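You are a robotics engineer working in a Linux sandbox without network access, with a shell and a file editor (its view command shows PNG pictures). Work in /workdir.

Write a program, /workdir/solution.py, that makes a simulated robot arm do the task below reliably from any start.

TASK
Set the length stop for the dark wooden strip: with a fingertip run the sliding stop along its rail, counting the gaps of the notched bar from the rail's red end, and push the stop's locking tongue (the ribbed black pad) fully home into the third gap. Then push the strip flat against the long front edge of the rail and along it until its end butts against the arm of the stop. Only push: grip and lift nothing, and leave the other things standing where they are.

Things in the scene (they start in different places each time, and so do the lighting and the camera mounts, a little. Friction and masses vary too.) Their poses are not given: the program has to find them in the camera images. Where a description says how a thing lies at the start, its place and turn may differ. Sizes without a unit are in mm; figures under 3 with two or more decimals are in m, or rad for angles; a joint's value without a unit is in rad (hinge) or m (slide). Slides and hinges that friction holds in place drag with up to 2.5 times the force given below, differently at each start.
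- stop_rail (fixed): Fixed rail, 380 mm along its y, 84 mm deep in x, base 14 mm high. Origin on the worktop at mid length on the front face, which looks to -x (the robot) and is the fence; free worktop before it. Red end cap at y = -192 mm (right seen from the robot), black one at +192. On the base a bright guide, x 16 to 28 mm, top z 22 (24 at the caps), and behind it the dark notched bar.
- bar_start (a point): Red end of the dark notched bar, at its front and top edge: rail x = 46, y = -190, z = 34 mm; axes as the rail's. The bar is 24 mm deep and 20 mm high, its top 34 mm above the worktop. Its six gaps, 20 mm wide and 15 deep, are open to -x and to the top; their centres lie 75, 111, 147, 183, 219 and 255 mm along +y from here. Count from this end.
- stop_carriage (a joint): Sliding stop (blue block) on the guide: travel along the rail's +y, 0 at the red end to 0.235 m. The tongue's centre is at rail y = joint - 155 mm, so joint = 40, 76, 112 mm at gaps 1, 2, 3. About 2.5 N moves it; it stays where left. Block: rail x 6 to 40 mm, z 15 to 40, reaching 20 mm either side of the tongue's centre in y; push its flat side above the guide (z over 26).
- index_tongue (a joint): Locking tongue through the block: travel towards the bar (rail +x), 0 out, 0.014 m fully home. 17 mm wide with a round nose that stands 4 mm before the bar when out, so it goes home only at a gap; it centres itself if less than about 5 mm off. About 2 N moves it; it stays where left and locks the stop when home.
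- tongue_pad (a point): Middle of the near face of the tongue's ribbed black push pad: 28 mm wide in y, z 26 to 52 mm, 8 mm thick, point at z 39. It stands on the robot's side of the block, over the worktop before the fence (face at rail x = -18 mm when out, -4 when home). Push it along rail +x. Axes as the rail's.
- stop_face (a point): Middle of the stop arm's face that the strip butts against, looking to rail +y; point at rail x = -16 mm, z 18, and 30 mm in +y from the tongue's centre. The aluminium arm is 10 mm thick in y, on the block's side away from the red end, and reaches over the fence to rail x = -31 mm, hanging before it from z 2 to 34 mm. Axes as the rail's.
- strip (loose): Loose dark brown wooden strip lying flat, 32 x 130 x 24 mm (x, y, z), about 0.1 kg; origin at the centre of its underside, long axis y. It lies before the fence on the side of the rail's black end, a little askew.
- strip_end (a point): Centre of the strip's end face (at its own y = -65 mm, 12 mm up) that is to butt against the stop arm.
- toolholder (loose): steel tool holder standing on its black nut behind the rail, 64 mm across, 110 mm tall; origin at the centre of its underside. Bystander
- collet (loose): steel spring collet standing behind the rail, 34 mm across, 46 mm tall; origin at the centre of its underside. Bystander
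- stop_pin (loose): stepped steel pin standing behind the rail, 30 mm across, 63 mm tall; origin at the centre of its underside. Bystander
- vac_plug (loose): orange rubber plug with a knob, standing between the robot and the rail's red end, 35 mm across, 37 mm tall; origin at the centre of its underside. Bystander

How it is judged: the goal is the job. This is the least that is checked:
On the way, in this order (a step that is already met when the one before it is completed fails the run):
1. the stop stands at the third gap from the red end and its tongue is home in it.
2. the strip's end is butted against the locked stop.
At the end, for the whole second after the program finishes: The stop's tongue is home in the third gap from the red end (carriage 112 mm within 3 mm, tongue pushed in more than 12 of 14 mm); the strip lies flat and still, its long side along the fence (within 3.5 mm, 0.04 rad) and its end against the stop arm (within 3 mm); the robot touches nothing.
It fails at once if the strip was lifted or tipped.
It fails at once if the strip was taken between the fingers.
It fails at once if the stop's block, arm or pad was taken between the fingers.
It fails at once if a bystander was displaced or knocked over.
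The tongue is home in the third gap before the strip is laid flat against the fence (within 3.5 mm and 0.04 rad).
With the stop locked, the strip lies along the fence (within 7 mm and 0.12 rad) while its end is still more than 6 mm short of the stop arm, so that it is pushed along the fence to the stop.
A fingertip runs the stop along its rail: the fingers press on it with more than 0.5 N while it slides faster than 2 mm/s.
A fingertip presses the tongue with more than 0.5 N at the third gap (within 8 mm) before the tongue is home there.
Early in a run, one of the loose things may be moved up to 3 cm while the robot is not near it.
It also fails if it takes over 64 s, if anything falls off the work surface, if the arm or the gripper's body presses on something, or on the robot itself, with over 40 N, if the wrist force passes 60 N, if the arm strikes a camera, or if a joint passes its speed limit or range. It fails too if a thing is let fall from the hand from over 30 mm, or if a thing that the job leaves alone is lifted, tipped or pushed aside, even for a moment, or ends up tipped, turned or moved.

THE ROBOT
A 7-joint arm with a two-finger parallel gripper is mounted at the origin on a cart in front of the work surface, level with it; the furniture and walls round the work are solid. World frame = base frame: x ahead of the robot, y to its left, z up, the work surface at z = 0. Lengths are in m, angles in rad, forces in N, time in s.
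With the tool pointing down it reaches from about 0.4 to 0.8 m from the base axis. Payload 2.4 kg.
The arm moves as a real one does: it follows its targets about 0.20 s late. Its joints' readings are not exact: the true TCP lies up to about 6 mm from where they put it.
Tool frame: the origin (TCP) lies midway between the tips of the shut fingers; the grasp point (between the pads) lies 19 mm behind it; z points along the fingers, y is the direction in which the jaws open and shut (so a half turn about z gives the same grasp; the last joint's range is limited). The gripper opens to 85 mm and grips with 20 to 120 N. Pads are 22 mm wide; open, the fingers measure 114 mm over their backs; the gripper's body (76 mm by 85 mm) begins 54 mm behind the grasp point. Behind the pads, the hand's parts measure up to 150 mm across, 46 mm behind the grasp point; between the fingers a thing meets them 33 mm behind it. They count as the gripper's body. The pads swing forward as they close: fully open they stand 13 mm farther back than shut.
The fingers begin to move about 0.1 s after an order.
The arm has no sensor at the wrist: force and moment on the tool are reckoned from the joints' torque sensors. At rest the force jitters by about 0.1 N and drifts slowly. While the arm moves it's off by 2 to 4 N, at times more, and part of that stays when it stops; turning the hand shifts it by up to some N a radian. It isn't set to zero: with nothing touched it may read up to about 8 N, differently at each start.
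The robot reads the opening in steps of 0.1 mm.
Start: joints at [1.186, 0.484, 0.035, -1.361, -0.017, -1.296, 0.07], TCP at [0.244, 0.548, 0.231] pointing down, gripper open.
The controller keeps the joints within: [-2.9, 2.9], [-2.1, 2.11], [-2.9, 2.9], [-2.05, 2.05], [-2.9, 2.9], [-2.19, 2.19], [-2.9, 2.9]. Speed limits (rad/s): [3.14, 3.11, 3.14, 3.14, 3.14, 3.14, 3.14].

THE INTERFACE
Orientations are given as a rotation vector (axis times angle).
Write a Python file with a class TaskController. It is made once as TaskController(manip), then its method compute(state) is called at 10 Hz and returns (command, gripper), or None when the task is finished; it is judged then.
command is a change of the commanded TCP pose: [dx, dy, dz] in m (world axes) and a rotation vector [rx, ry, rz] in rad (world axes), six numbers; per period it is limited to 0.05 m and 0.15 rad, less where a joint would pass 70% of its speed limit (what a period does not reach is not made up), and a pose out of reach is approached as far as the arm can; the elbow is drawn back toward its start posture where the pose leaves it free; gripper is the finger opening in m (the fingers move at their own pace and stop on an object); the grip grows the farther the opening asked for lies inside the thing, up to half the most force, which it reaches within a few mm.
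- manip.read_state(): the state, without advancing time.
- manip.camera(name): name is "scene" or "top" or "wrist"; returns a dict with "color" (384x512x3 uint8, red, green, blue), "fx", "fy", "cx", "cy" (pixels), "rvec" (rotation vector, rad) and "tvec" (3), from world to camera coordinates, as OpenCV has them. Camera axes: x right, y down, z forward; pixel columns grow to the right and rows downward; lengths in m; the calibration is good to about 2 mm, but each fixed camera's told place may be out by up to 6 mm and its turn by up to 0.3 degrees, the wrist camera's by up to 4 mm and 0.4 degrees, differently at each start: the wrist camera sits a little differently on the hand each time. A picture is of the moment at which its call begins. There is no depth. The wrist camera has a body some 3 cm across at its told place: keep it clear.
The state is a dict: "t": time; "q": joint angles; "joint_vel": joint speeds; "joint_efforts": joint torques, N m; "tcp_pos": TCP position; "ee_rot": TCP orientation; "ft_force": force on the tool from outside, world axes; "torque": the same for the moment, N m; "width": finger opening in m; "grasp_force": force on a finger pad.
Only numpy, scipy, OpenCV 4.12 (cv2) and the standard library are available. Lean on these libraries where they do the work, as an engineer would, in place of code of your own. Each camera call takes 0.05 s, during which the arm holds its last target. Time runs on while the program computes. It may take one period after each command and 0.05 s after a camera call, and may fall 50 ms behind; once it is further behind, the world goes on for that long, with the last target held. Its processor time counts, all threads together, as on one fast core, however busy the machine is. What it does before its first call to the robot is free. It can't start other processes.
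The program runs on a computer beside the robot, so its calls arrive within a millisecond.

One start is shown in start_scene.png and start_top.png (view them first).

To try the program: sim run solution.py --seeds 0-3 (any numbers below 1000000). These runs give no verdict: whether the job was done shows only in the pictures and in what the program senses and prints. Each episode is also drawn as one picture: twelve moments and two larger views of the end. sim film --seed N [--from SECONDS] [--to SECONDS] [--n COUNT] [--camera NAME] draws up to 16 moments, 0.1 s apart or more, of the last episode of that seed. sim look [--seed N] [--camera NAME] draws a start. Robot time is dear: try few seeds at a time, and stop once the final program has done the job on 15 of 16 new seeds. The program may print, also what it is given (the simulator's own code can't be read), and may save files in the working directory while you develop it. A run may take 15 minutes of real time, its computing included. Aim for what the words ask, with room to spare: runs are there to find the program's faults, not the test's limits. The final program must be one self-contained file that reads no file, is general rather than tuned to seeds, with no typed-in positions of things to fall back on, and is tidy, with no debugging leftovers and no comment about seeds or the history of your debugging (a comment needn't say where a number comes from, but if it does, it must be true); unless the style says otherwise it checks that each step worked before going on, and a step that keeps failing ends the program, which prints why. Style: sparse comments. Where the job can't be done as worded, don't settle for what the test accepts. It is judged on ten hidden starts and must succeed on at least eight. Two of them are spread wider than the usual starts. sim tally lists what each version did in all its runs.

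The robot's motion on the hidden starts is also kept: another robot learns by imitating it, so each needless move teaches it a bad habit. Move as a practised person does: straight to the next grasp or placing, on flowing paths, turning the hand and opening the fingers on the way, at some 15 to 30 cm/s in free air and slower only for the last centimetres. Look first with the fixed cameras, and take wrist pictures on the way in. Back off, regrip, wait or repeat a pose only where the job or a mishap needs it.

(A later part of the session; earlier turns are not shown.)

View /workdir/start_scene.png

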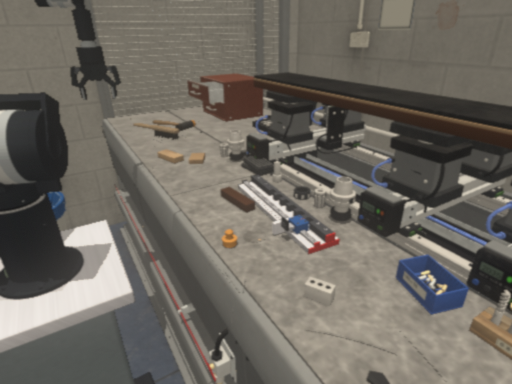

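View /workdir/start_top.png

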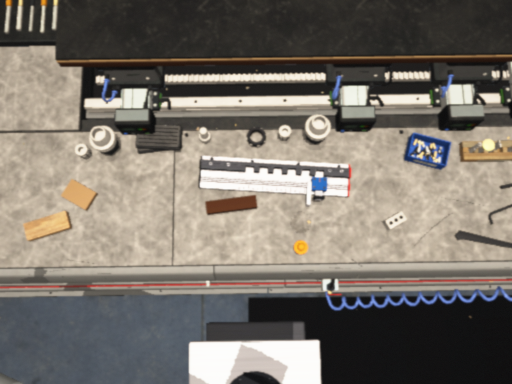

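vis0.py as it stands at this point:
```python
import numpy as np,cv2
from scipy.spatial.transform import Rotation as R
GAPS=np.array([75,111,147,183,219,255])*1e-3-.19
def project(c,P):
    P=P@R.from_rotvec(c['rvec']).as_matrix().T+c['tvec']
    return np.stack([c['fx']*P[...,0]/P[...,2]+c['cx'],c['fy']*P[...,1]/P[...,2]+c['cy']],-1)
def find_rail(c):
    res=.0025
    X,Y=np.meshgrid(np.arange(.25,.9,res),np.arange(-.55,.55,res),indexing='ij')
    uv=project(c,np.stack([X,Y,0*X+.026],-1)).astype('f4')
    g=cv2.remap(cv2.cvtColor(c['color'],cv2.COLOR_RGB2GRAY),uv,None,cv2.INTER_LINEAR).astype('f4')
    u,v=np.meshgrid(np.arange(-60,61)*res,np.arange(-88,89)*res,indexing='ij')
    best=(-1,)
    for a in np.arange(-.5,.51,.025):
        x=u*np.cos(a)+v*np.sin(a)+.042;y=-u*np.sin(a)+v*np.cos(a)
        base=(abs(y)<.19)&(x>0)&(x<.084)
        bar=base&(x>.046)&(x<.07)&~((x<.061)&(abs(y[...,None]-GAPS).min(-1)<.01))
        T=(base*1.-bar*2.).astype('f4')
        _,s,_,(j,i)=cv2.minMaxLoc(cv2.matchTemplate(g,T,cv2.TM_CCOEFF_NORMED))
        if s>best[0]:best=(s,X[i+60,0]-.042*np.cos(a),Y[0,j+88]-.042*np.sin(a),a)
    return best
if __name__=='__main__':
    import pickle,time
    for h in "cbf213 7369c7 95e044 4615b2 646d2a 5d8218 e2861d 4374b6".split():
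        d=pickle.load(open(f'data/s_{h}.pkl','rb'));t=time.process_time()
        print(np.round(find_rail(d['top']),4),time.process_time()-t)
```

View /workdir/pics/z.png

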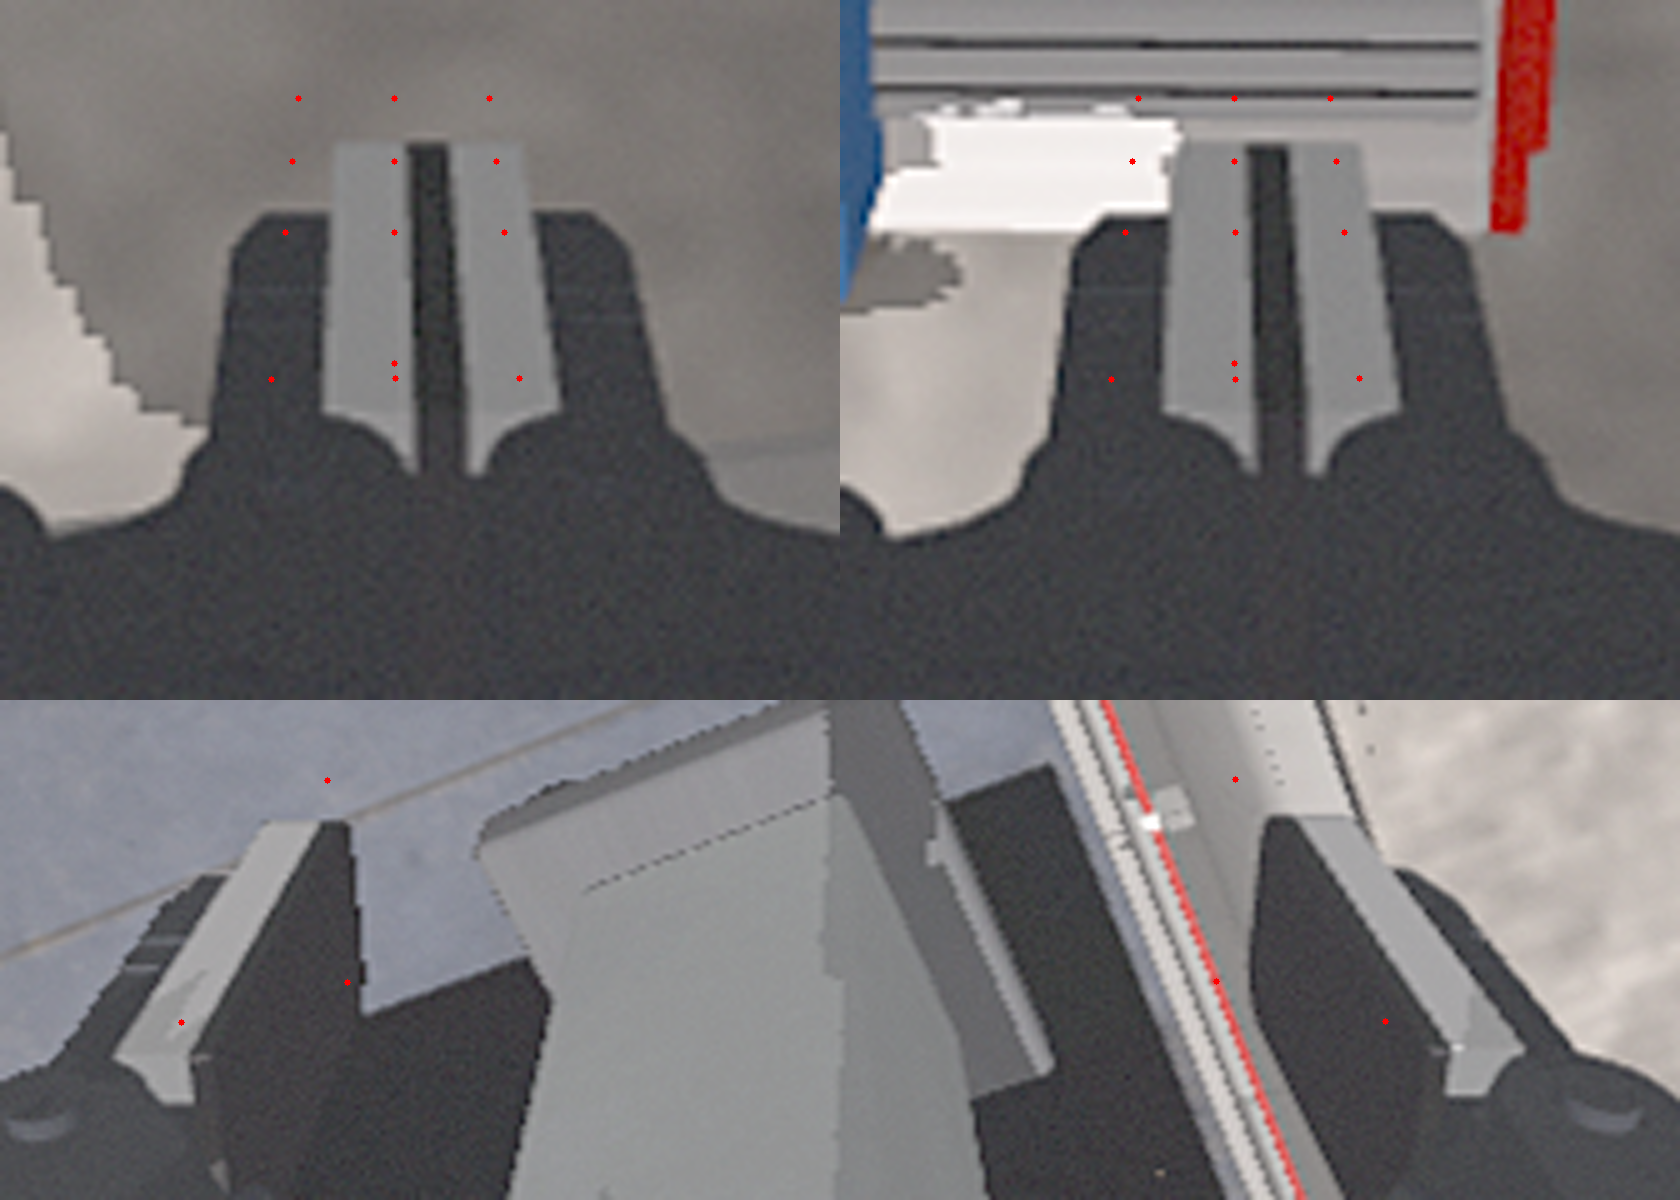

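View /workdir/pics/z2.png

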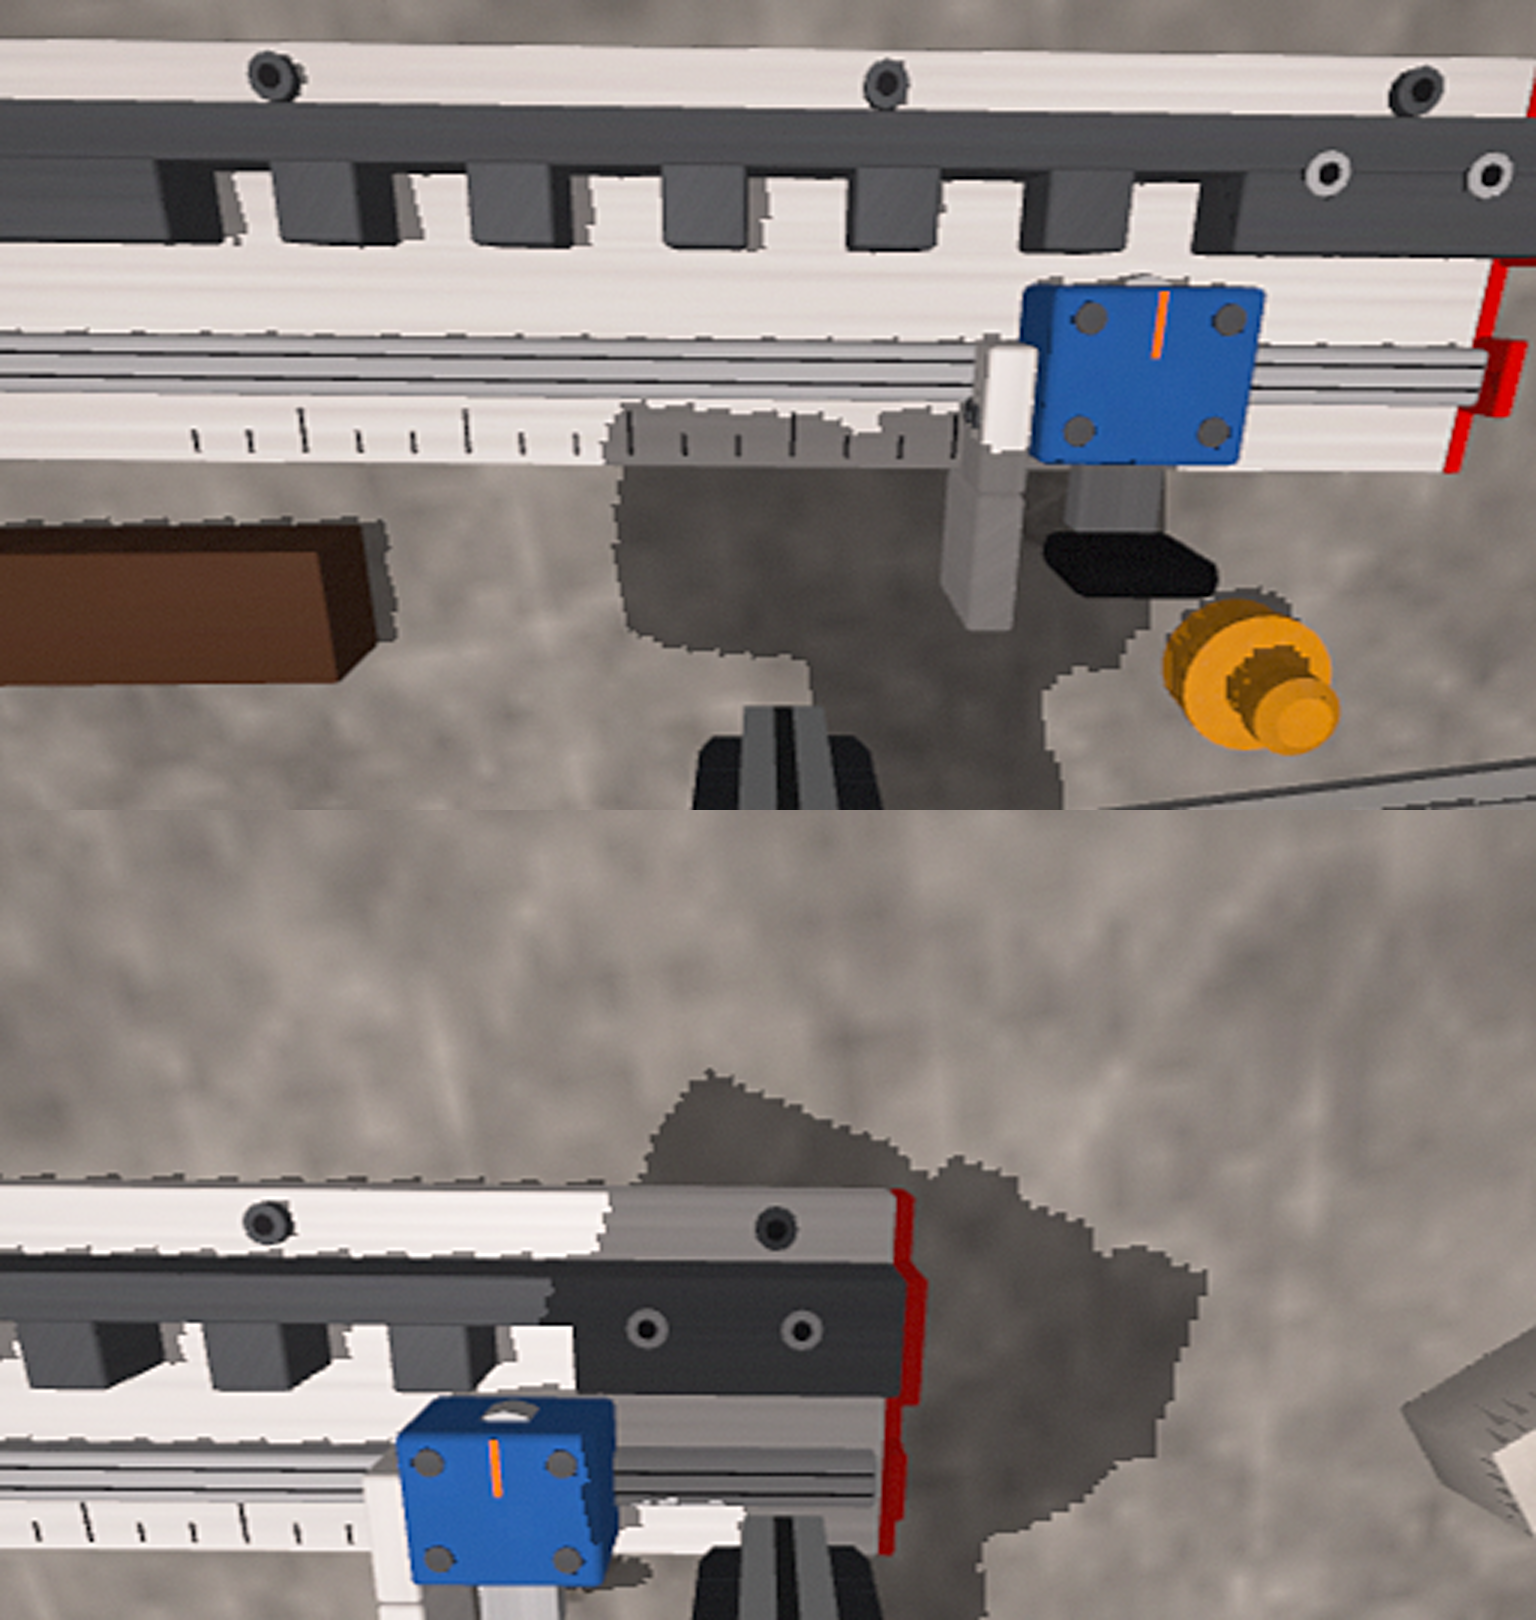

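```bash
cd /workdir; cat > ana3.py <<'E'
import pickle,numpy as np,cv2
from vis0 import *
from scipy.optimize import least_squares
np.set_printoptions(precision=4,suppress=True,linewidth=200)
log,pics,rail=pickle.load(open('data/p1_cbf213.pkl','rb'))
for st,p in log[::8]: print(round(st['t'],1),st['tcp_pos'],round(np.hypot(*st['tcp_pos'][:2]),3),st['q'])
H="cbf213 7369c7 95e044 4615b2 646d2a 5d8218 e2861d 4374b6".split()
ims=[cv2.resize(pickle.load(open(f'data/s_{h}.pkl','rb'))['wrist']['color'][230:330,95:415],None,fx=3,fy=3,interpolation=cv2.INTER_CUBIC) for h in H]
cv2.imwrite('pics/z.png',np.vstack([np.hstack(ims[i:i+2]) for i in range(0,8,2)])[...,::-1])
E
python3 ana3.py
```

View /workdir/pics/z.png

```text
0.0 [0.2439 0.5481 0.2312] 0.6 [ 1.1857  0.4845  0.0354 -1.3611 -0.017  -1.2965  0.0701]
1.1 [0.2645 0.4869 0.2226] 0.554 [ 1.1579  0.4032 -0.0306 -1.509   0.0119 -1.2299  0.1034]
2.0 [0.3309 0.2872 0.1931] 0.438 [ 0.9994  0.2306 -0.2364 -1.8387  0.06   -1.0792  0.1425]
2.9 [0.4038 0.0605 0.1587] 0.408 [ 0.6382  0.2762 -0.464  -1.9155  0.1482 -0.9838 -0.0089]
3.8 [ 0.4441 -0.0613  0.1409] 0.448 [ 0.3423  0.4049 -0.4975 -1.8207  0.2287 -0.9727 -0.1093]
4.7 [ 0.4469 -0.07    0.1381] 0.452 [ 0.2832  0.3981 -0.4481 -1.824   0.2071 -0.9629 -0.1033]
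5.6 [ 0.4484 -0.1699  0.0754] 0.479 [-0.0061  0.5306 -0.3686 -1.8085  0.243  -0.8505 -0.3381]
6.6 [ 0.4506 -0.1869  0.0651] 0.488 [-0.0829  0.5416 -0.3126 -1.8065  0.2168 -0.8266 -0.3495]
7.4 [ 0.4189 -0.0841  0.0726] 0.427 [ 0.1522  0.4249 -0.3275 -1.9686  0.1924 -0.7775 -0.1392]
8.2 [ 0.4076 -0.053   0.075 ] 0.411 [ 0.2504  0.3979 -0.3512 -2.0068  0.1923 -0.7683 -0.0634]
9.0 [0.4013 0.0246 0.0642] 0.402 [ 0.4749  0.4167 -0.3897 -2.0297  0.2322 -0.7351  0.0925]
9.8 [0.3924 0.1125 0.0503] 0.408 [ 0.6771  0.4549 -0.3769 -2.0212  0.2504 -0.7094  0.2946]
10.7 [0.3972 0.0942 0.0504] 0.408 [ 0.6367  0.4565 -0.3848 -2.0206  0.2577 -0.7084  0.2383]
11.5 [ 0.4133 -0.0063  0.0499] 0.413 [ 0.3939  0.4711 -0.3948 -2.0036  0.2685 -0.716  -0.0139]
12.3 [ 0.414  -0.0103  0.0198] 0.414 [ 0.364   0.5338 -0.3756 -2.0146  0.3138 -0.6486 -0.0657]
13.2 [ 0.4141 -0.0102  0.0119] 0.414 [ 0.3585  0.5503 -0.37   -2.0176  0.3267 -0.6298 -0.0774]
14.0 [ 0.414  -0.0103  0.008 ] 0.414 [ 0.3559  0.5584 -0.3673 -2.0187  0.3328 -0.6213 -0.0828]
14.8 [ 0.414  -0.0102  0.004 ] 0.414 [ 0.3531  0.5668 -0.3644 -2.0199  0.3391 -0.6124 -0.0886]
15.6 [ 0.414  -0.0103  0.0002] 0.414 [ 0.3503  0.5749 -0.3616 -2.0208  0.3453 -0.6042 -0.0944]
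16.5 [ 0.413  -0.0096  0.0016] 0.413 [ 0.352   0.5717 -0.3629 -2.0208  0.3447 -0.6097 -0.0919]
```

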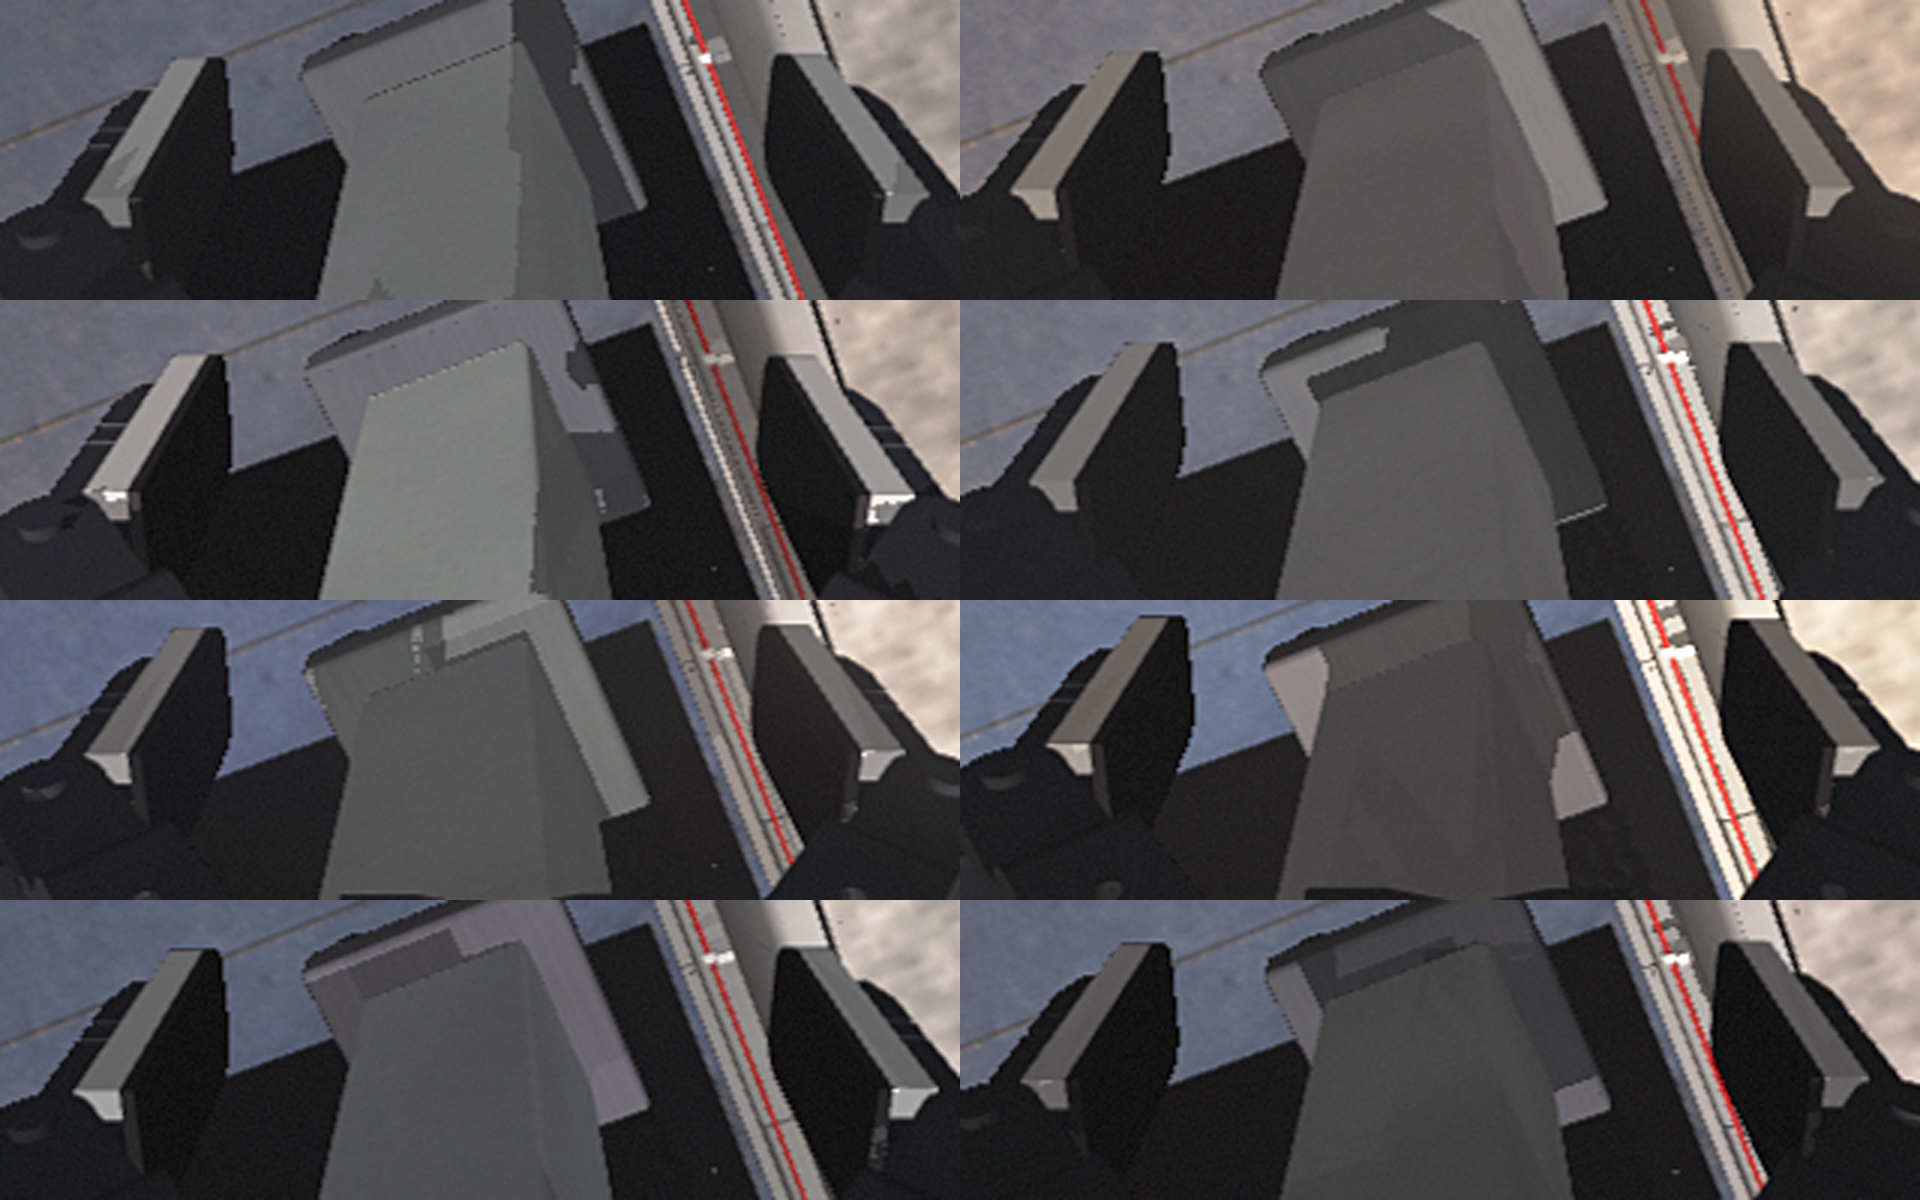

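```bash
cd /workdir; cat > part_vision.py <<'E'
"""Set the length stop to the third gap, lock it, and push the strip home against it."""
import itertools

import cv2
import numpy as np
from scipy.ndimage import map_coordinates
from scipy.optimize import least_squares
from scipy.spatial.transform import Rotation

MM = 1e-3

# Geometry in the rail's frame; a box is (low corner, high corner).
GAPS = (np.array([75, 111, 147, 183, 219, 255]) - 190) * MM
GAP_WIDTH = 20 * MM
TOOTH_ENDS = np.sort(np.r_[-190 * MM, GAPS - GAP_WIDTH / 2, GAPS + GAP_WIDTH / 2, 190 * MM])
BASE = np.array([(0, -190, 0), (84, 190, 14)]) * MM
BAR = np.array([[(61 * MM, -190 * MM, 14 * MM), (70 * MM, 190 * MM, 34 * MM)]]
               + [[(46 * MM, a, 14 * MM), (70 * MM, b, 34 * MM)] for a, b in TOOTH_ENDS.reshape(-1, 2)])
CAPS = np.array([[(46, -195, 0), (70, -189, 36)], [(46, 189, 0), (70, 195, 36)]]) * MM
# The stop's parts, with y counted from the tongue's centre.
BLOCK = np.array([(6, -20, 15), (40, 20, 40)]) * MM
STOP = np.array([[(-20, -22, 14), (46, 22, 42)], [(-33, 18, 0), (32, 32, 36)]]) * MM
STRIP = np.array([(-16, -65, 0), (16, 65, 24)]) * MM
STOP_ZONE = np.array([(-10, -190, 14), (56, 115, 45)]) * MM
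STRIP_ZONE = np.array([(-160, -40, 0), (10, 290, 24)]) * MM

# The grey side faces of the open pads, in the tool's frame.
PAD_X, PAD_Y, PAD_Z = 11 * MM, (44.2 * MM, 49.9 * MM), (-50.8 * MM, -13.3 * MM)


class Pose:
    def __init__(self, pos, rot=Rotation.identity()):
        self.pos, self.rot = np.array(pos, float), rot

    @classmethod
    def planar(cls, x, y, yaw):
        return cls((x, y, 0), Rotation.from_rotvec((0, 0, yaw)))

    @property
    def yaw(self):
        return self.rot.as_rotvec()[2]

    def __call__(self, points):
        return self.rot.apply(points) + self.pos

    def __mul__(self, other):
        return Pose(self(other.pos), self.rot * other.rot)

    def inv(self):
        return Pose(-self.rot.inv().apply(self.pos), self.rot.inv())


class View:
    """One picture; `pose` takes world points to the camera's frame."""

    def __init__(self, shot, on_hand=False, shift=0.0):
        self.rgb = shot["color"].astype(np.float32)
        self.focal = np.array([shot["fx"], shot["fy"]])
        self.centre = np.array([shot["cx"], shot["cy"]])
        self.pose = Pose(shot["tvec"] + shift, Rotation.from_rotvec(shot["rvec"]))
        self.on_hand = on_hand

    def project(self, frame, points):
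        p = (self.pose * frame)(points)
        return p[:, :2] / np.maximum(p[:, 2:], 0.01) * self.focal + self.centre

    def outline(self, frame, box):
        corners = np.array(list(itertools.product(*box.T)))
        pixels = self.project(frame, corners)
        return pixels[cv2.convexHull(pixels.astype(np.float32), returnPoints=False)[:, 0]]

    def clear(self, pixels):
        """Which pixels lie inside the picture and off the shut hand."""
        u, v = pixels.T
        free = (u > 3) & (v > 3) & (u < self.rgb.shape[1] - 4) & (v < self.rgb.shape[0] - 4)
        if self.on_hand:
            side = abs(u - self.centre[0])
            free &= (v < 268 + 0.58 * np.maximum(side - 90, 0)) & ((side > 45) | (v < 215))
        return free


def segment(a, b, bright, step=4 * MM):
    """Samples of an edge as rows of (point, direction, side that is brighter)."""
    a, b = np.array(a, float), np.array(b, float)
    length = np.linalg.norm(b - a)
    count = max(int(length / step), 2)
    points = np.linspace(a, b, 2 * count + 1)[1::2]
    return np.stack(np.broadcast_arrays(points, (b - a) / length, np.array(bright, float)), 1)


def silhouette(box, eye):
    """Samples of the outline of a dark box seen from `eye`."""
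    edges = []
    for along, i, j in itertools.product(range(3), (0, 1), (0, 1)):
        p, q = (along + 1) % 3, (along + 2) % 3
        ends, out = box.copy(), np.zeros(3)
        ends[:, p], ends[:, q] = box[i, p], box[j, q]
        out[p], out[q] = 2 * i - 1, 2 * j - 1
        facing = (eye - ends[0]) * out > 0
        if facing[p] != facing[q]:
            edges.append(segment(*ends, out, 8 * MM if along == 1 else 4 * MM))
    return np.concatenate(edges)


def sight_hits(eye, points, boxes, reach):
    """Whether the sight line to each point meets a box within `reach` times its distance."""
    t = (boxes - eye) / (points - eye + 1e-12)[:, None, None]
    enter, leave = t.min(2).max(2), t.max(2).min(2)
    return ((enter < leave) & (enter < reach)).any(1)


def rail_edges(view, rail, stop_y):
    eye = (view.pose * rail).inv().pos
    solids = np.concatenate([BAR, CAPS] + ([] if stop_y is None else [STOP + (0, stop_y, 0)]))
    bar = np.concatenate([silhouette(box, eye) for box in BAR])
    bar = bar[~sight_hits(eye, bar[:, 0] + MM * bar[:, 2], solids, np.inf)]
    (x0, y0, _), (x1, y1, z) = BASE
    base = np.concatenate([segment((x0, y0, z), (x0, y1, z), (1, 0, 0), 8 * MM),
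                           segment((x1, y0, z), (x1, y1, z), (-1, 0, 0), 8 * MM),
                           segment((x0, y0, z), (x1, y0, z), (0, 1, 0)),
                           segment((x0, y1, z), (x1, y1, z), (0, -1, 0))])
    edges = np.concatenate([bar, base[~sight_hits(eye, base[:, 0], solids, 1.0)]])
    return edges[view.clear(view.project(rail, edges[:, 0]))]


def edge_pixels(view, frame, edges):
    """Pixels of edge samples and their normals, pointing to the bright side."""
    at, ahead, bright = (view.project(frame, edges[:, 0] + MM * d) for d in (0, edges[:, 1], edges[:, 2]))
    normals = (ahead - at)[:, ::-1] * (1, -1)
    normals *= np.sign(np.sum(normals * (bright - at), 1, keepdims=True))
    return at, normals / (np.linalg.norm(normals, axis=1, keepdims=True) + 1e-9)


def sample(image, pixels, order=1):
    return map_coordinates(image, (pixels[..., 1], pixels[..., 0]), order=order, mode="nearest")


def fit_edges(view, edges, frame_of, sigma, search):
    """Fit parameters, zero at first and of spread `sigma`, so that the edges lie on the picture's.

    Returns them and the share of the edge samples that found a match."""
    image = np.sqrt(view.rgb[..., 1] + 4)
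    at, normals = edge_pixels(view, frame_of(0 * sigma), edges)
    shifts = np.array(list(itertools.product(range(-search, search + 1, 2), repeat=2)))
    soft = cv2.GaussianBlur(image, (0, 0), 1.0)
    trial = at[::2] + shifts[:, None]
    contrast = sample(soft, trial + 2 * normals[::2], 0) - sample(soft, trial - 2 * normals[::2], 0)
    at = at + shifts[np.clip(contrast, -2, 4).sum(1).argmax()]

    params = 0 * sigma
    for radius in (6, 4, 2.5):
        steps = np.arange(-radius, radius + 0.1, 0.5)
        line = at[:, None] + steps[:, None] * normals[:, None]
        slope = sample(image, line + 0.75 * normals[:, None]) - sample(image, line - 0.75 * normals[:, None])
        weight = np.maximum(slope, 0) ** 2 * (abs(steps - steps[slope.argmax(1), None]) <= 1.5)
        found = at + normals * ((weight @ steps) / (weight.sum(1) + 1e-9))[:, None]
        seen = slope.max(1) > 0.7

        def misfit(p):
            return np.sum((view.project(frame_of(p), edges[:, 0]) - found) * normals, 1)[seen]

        def residuals(p):
            return np.r_[np.arcsinh(misfit(p) / 0.4) * 0.4, p / sigma]

        params = least_squares(residuals, params, x_scale=sigma, max_nfev=8).x
        at, normals = edge_pixels(view, frame_of(params), edges)
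    return params, np.sum(abs(misfit(params)) < 1.2) / len(edges)


def find_rail(view):
    """Match the rail's light and dark pattern in a plan of the worktop. Returns its rough pose."""
    cell = 2.5 * MM
    grid = np.stack(np.meshgrid(np.arange(0.25, 0.85, cell), np.arange(-0.5, 0.5, cell), [26 * MM],
                                indexing="ij"), -1)[:, :, 0]
    pixels = view.project(Pose((0, 0, 0)), grid.reshape(-1, 3)).reshape(*grid.shape[:2], 2)
    plan = cv2.remap(view.rgb[..., 1], pixels.astype(np.float32), None, cv2.INTER_LINEAR)
    u, v = np.mgrid[-56:57, -84:85] * cell
    middle = BASE.mean(0) * (1, 1, 0)
    matches = []
    for yaw in np.arange(-0.48, 0.49, 0.04):
        x, y = u * np.cos(yaw) + v * np.sin(yaw) + middle[0], v * np.cos(yaw) - u * np.sin(yaw)
        base, *bar = ((x > lo[0]) & (x < hi[0]) & (y > lo[1]) & (y < hi[1]) for lo, hi in (BASE, *BAR))
        pattern = (base - 2.0 * np.any(bar, 0)).astype(np.float32)
        _, score, _, (col, row) = cv2.minMaxLoc(cv2.matchTemplate(plan, pattern, cv2.TM_CCOEFF_NORMED))
        matches.append((score, *grid[row + len(u) // 2, col + len(u.T) // 2, :2], yaw))
    return Pose.planar(*max(matches)[1:]) * Pose(-middle)


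def fit_rail(view, rail, stop_y, sigma, search):
    """The rail's refined pose, or None if the picture does not show it well."""
    edges = rail_edges(view, rail, stop_y)
    if len(edges) < 60:
        return None

    def frame_of(p):
        return Pose(rail.pos + p[:3], Rotation.from_rotvec(p[3:] + (0, 0, rail.yaw)))

    params, share = fit_edges(view, edges, frame_of, np.array(sigma), search)
    print('   rail', len(edges), round(share, 2))  # DEV
    return frame_of(params) if share > 0.5 else None


def fit_mount(view, tool):
    """How far the wrist camera's frame must be shifted for the open pads to appear where they are."""
    (inner, outer), (root, tip) = PAD_Y, PAD_Z
    edges = []
    for s in (-1, 1):
        edges += [segment((PAD_X, s * inner, root), (PAD_X, s * inner, tip), (0, s, 0), MM),
                  segment((PAD_X, s * outer, root), (PAD_X, s * outer, tip - 12 * MM), (0, -s, 0), MM),
                  segment((-PAD_X, s * (inner - 1.5 * MM), tip), (PAD_X, s * (inner - 1.5 * MM), tip), (0, 0, 1), MM)][:2]
    back = view.pose.rot.inv()
    params, share = fit_edges(view, np.concatenate(edges), lambda p: Pose(back.apply(p)) * tool,
                              np.full(3, 4 * MM), 16)
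    print('   mount', round(share, 2))  # DEV
    return params if share > 0.6 else None


def is_blue(r, g, b):
    return b - r > 0.2 * (r + g + b) + 4


def is_brown(r, g, b):
    return (r - g > 0.15 * (r + g + b) + 1) & (b > 0.4 * g - 3) & (r < 190)


def find_blob(view, rail, zone, colour):
    """The outline of the largest patch of a colour in a zone, less what the hand or the border cuts."""
    mask = np.zeros(view.rgb.shape[:2], np.uint8)
    cv2.fillConvexPoly(mask, view.outline(rail, zone).round().astype(np.int32), 1)
    mask &= colour(*cv2.split(cv2.GaussianBlur(view.rgb, (0, 0), 0.7)))
    mask = cv2.morphologyEx(mask, cv2.MORPH_OPEN, np.ones((3, 3), np.uint8))
    contours, _ = cv2.findContours(mask, cv2.RETR_EXTERNAL, cv2.CHAIN_APPROX_NONE)
    pixels = max(contours, key=cv2.contourArea)[:, 0].astype(float) if contours else np.zeros((0, 2))
    return pixels[view.clear(pixels)]


def fit_box(view, pixels, box, frame_of, guess):
    """Fit a box's silhouette to an outline. Returns the parameters, or None if it does not fit."""
    if len(pixels) < 25:
        return None

    def misfit(p):
        hull = view.outline(frame_of(p), box)
        sides = np.roll(hull, -1, 0) - hull
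        normals = sides[:, ::-1] * (1, -1) / np.linalg.norm(sides, axis=1, keepdims=True)
        return np.max(pixels @ normals.T - np.sum(hull * normals, 1), 1) + 0.7

    for scale in (10.0, 1.0):
        guess = least_squares(misfit, guess, loss="cauchy", f_scale=scale, x_scale="jac", max_nfev=15).x
    print('   box', len(pixels), np.mean(abs(misfit(guess)) < 2).round(2), np.median(misfit(guess)).round(2))  # DEV
    return guess if np.mean(abs(misfit(guess)) < 2) > 0.55 else None


def sight_point(view, rail, pixels, height):
    """Where the sight line through the pixels' middle meets a level of the rail's frame."""
    camera = (view.pose * rail).inv()
    ray = camera.rot.apply(np.r_[(pixels.mean(0) - view.centre) / view.focal, 1])
    return camera.pos + ray * (height - camera.pos[2]) / ray[2]


def find_stop(view, rail):
    """The rail y of the tongue's centre, or None."""
    pixels = find_blob(view, rail, STOP_ZONE, is_blue)
    if not len(pixels):
        return None
    guess = sight_point(view, rail, pixels, BLOCK[:, 2].mean())[1:2]
    fit = fit_box(view, pixels, BLOCK, lambda p: rail * Pose((0, p[0], 0)), guess)
    return None if fit is None else fit[0]


def find_strip(view, rail):
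    """The strip's pose in the rail's frame, or None."""
    pixels = find_blob(view, rail, STRIP_ZONE, is_brown)
    if not len(pixels):
        return None
    guess = sight_point(view, rail, pixels, STRIP[:, 2].mean()) * (1, 1, 0)
    fit = fit_box(view, pixels, STRIP, lambda p: rail * Pose.planar(*p), guess)
    return None if fit is None else Pose.planar(*fit)
E
cat > t1.py <<'E'
import pickle,time
from part_vision import *
np.set_printoptions(precision=2,suppress=True,linewidth=200)
H="cbf213 7369c7 95e044 4615b2 646d2a 5d8218 e2861d 4374b6".split()
TOP=(.01,.01,1e-5,1e-5,1e-5,.05)
def show(p): return None if p is None else np.r_[p.pos,p.rot.as_rotvec()]*1000
def tool(s): return Pose(s['tcp_pos'],Rotation.from_rotvec(s['ee_rot']))
for h in H:
    d=pickle.load(open(f'data/s_{h}.pkl','rb'));t=time.process_time()
    v=View(d['top']); r=find_rail(v); y=find_stop(v,r); r=fit_rail(v,r,y,TOP,2); y=find_stop(v,r); s=find_strip(v,r)
    m=fit_mount(View(d['wrist']),tool(d['state']))
    print(h,show(r),y*1000+155,show(s),m*1000,time.process_time()-t)
log,pics,_=pickle.load(open('data/p1_cbf213.pkl','rb'))
v=View(pics[0][2]); r0=find_rail(v); y=find_stop(v,r0); r0=fit_rail(v,r0,y,TOP,2)
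m=fit_mount(View(pics[1][2]),tool(pics[1][1]))
ims=[]
for n,s,c in pics[7:]:
    if n!='wrist':continue
    v=View(c,True,m);t=time.process_time()
    r=fit_rail(v,r0,y,(.01,.01,.005,.005,.003,.01),26)
    t1=time.process_time()-t
    if r is None: continue
    yy=find_stop(v,r);st=find_strip(v,r)
    print(s['t'],r.inv()(s['tcp_pos'])*1000,show(r),yy and yy*1000+155,show(st),t1,time.process_time()-t)
    im=c['color'].copy()
    for p in v.project(r,rail_edges(v,r,y)[:,0]): cv2.circle(im,tuple(p.round().astype(int)),1,(0,255,0),-1)
    if st: cv2.polylines(im,[v.outline(r*st,STRIP).round().astype('i4')],True,(255,255,0))
    if yy: cv2.polylines(im,[v.outline(r*Pose((0,yy,0)),BLOCK).round().astype('i4')],True,(255,255,0))
    ims.append(im)
while len(ims)%4:ims.append(ims[0]*0)
cv2.imwrite('pics/z.png',np.vstack([np.hstack(ims[i:i+4]) for i in range(0,len(ims),4)])[...,::-1])
E
OMP_NUM_THREADS=1 python3 t1.py
```

View /workdir/pics/z.png

```text
   box 53 0.74 -1.05
   rail 308 0.95
   box 53 0.87 -1.07
   box 115 0.74 -1.36
   mount 0.93
cbf213 [ 455.04  -17.02   -0.      0.     -0.   -149.4 ] 45.11151736494057 [-34.2  127.97   0.     0.     0.   -47.1 ] [2.56 1.33 0.42] 0.42516458300000015
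   box 55 0.6 -1.13
   rail 308 0.94
   box 55 0.76 -1.38
   box 117 0.99 -1.03
   mount 0.91
7369c7 [475.78 -27.27  -0.    -0.    -0.   134.11] 13.36785135045676 [-42.57 133.55   0.     0.     0.    10.87] [-1.45  0.71  0.22] 0.17416691800000006
   box 52 0.75 -1.19
   rail 298 0.91
   box 52 0.79 -1.21
   box 112 0.83 -1.2
   mount 0.97
95e044 [ 529.69  -47.43    0.      0.     -0.   -124.25] 32.305485093289406 [ -37.65  104.87    0.      0.      0.   -145.21] [1.58 2.22 0.7 ] 0.342359294
   box 55 0.82 -1.32
   rail 302 0.97
   box 55 0.85 -1.21
   box 112 0.66 -1.42
   mount 0.9
4615b2 [519.39 -51.18  -0.    -0.    -0.    26.75] 1.9370668299592069 [-42.13 115.23   0.     0.     0.    23.35] [ 1.32 -0.98 -0.3 ] 0.1556944210000002
   box 53 0.91 -1.27
   rail 304 0.94
   box 53 0.87 -1.22
   box 117 0.86 -1.21
   mount 0.91
646d2a [ 469.32  -48.57   -0.     -0.     -0.   -131.5 ] 31.926977384214837 [-42.38 132.39   0.     0.     0.   104.69] [ 1.29 -1.39 -0.43] 0.2975298129999997
   box 51 0.76 -0.27
   rail 308 0.95
   box 51 1.0 -0.33
   box 112 0.91 -1.02
   mount 0.93
5d8218 [491.79 122.83  -0.    -0.    -0.   -69.07] 3.7578956325023114 [ -43.63  111.66    0.      0.      0.   -213.59] [ 2.03 -3.29 -1.03] 0.13227179200000005
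   box 47 0.55 -1.79
   rail 305 0.95
   box 47 0.53 -1.9
   mount 0.86
Traceback (most recent call last):
  File "/workdir/t1.py", line 12, in <module>
    print(h,show(r),y*1000+155,show(s),m*1000,time.process_time()-t)
                    ~^~~~~
TypeError: unsupported operand type(s) for *: 'NoneType' and 'int'
```

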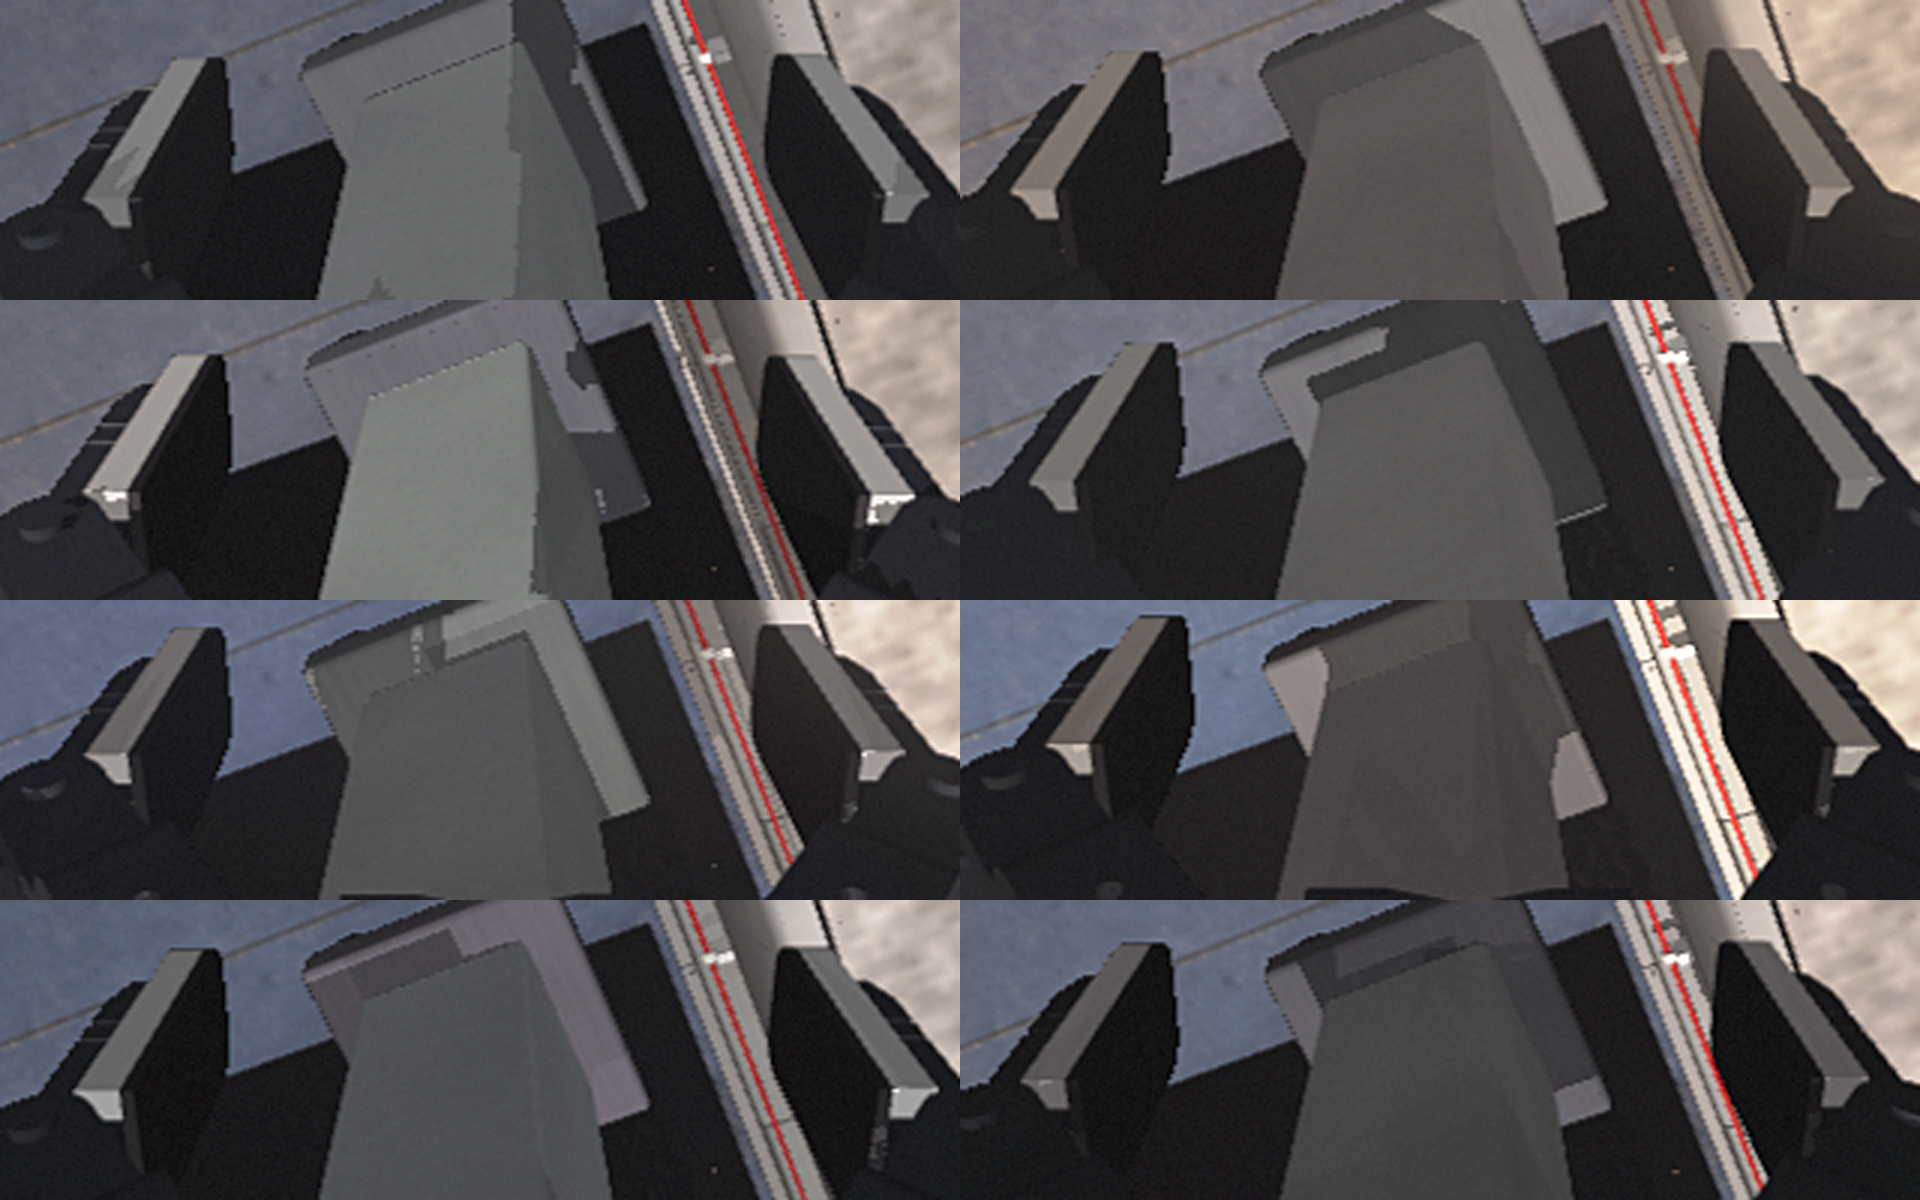

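```bash
cd /workdir; cat > t2.py <<'E'
import pickle,time
from part_vision import *
import part_vision; part_vision.print=lambda *a:0
np.set_printoptions(precision=2,suppress=True,linewidth=200)
H="cbf213 7369c7 95e044 4615b2 646d2a 5d8218 e2861d 4374b6".split()
TOP=(.01,.01,1e-5,1e-5,1e-5,.05)
for h in H:
    d=pickle.load(open(f'data/s_{h}.pkl','rb'))
    v=View(d['top']); r=find_rail(v); r=fit_rail(v,r,None,TOP,2)
    out=[]
    for zone,f in((STRIP_ZONE,lambda I:I[:,0]/I.sum(1)),(STOP_ZONE,lambda I:I[:,2]/I.sum(1))):
        m=np.zeros((384,512),'u1');cv2.fillConvexPoly(m,v.outline(r,zone).round().astype('i4'),1)
        I=v.rgb[m>0]; out+=[np.median(I,0),np.median(I[np.argsort(-f(I))[:150]],0)]
    print(h,*out)
log,pics,_=pickle.load(open('data/p1_cbf213.pkl','rb'))
W=[c['color'] for n,s,c in pics if n=='wrist']
for p in [(200,60),(178,60),(205,115),(185,128),(200,150),(190,280),(222,402),(130,360)]: print(p,W[14][p[0]-1:p[0]+2,p[1]-1:p[1]+2].mean((0,1)))
print(W[15][172:176,340:350].mean((0,1)))
E
python3 t2.py
```

```text
cbf213 [208. 199. 186.] [103.  61.  40.] [230.  226.  223.5] [ 54. 121. 213.]
7369c7 [194. 181. 161.] [103.  58.  36.] [207. 201. 192.] [ 57. 125. 207.]
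95e044 [215. 204. 188.] [108.  64.  41.] [220. 212. 205.] [ 48. 103. 186.]
4615b2 [212. 201. 193.] [100.  60.  41.] [220.  209.5 214. ] [ 51. 115. 209.]
646d2a [205. 196. 181.] [101.  58.  36.] [215. 207. 216.] [ 53. 131. 221.]
5d8218 [214. 198. 179.] [105.  58.  35.] [227. 224. 227.] [ 55.  127.  222.5]
e2861d [199. 189. 183.] [104.  71.  57.] [209. 207. 214.] [ 70. 111. 188.]
4374b6 [193. 183. 172.] [91. 52. 33.] [202. 200. 203.] [ 51. 118. 212.]
(200, 60) [85.56 53.33 37.78]
(178, 60) [38.89 23.   16.22]
(205, 115) [39.22 24.33 16.89]
(185, 128) [102.56  95.78  91.67]
(200, 150) [133.67 124.67 118.78]
(190, 280) [74.22 70.44 67.22]
(222, 402) [218.11 139.67  30.67]
(130, 360) [ 39.33  90.22 161.78]
[46.98 29.88 21.1 ]
```

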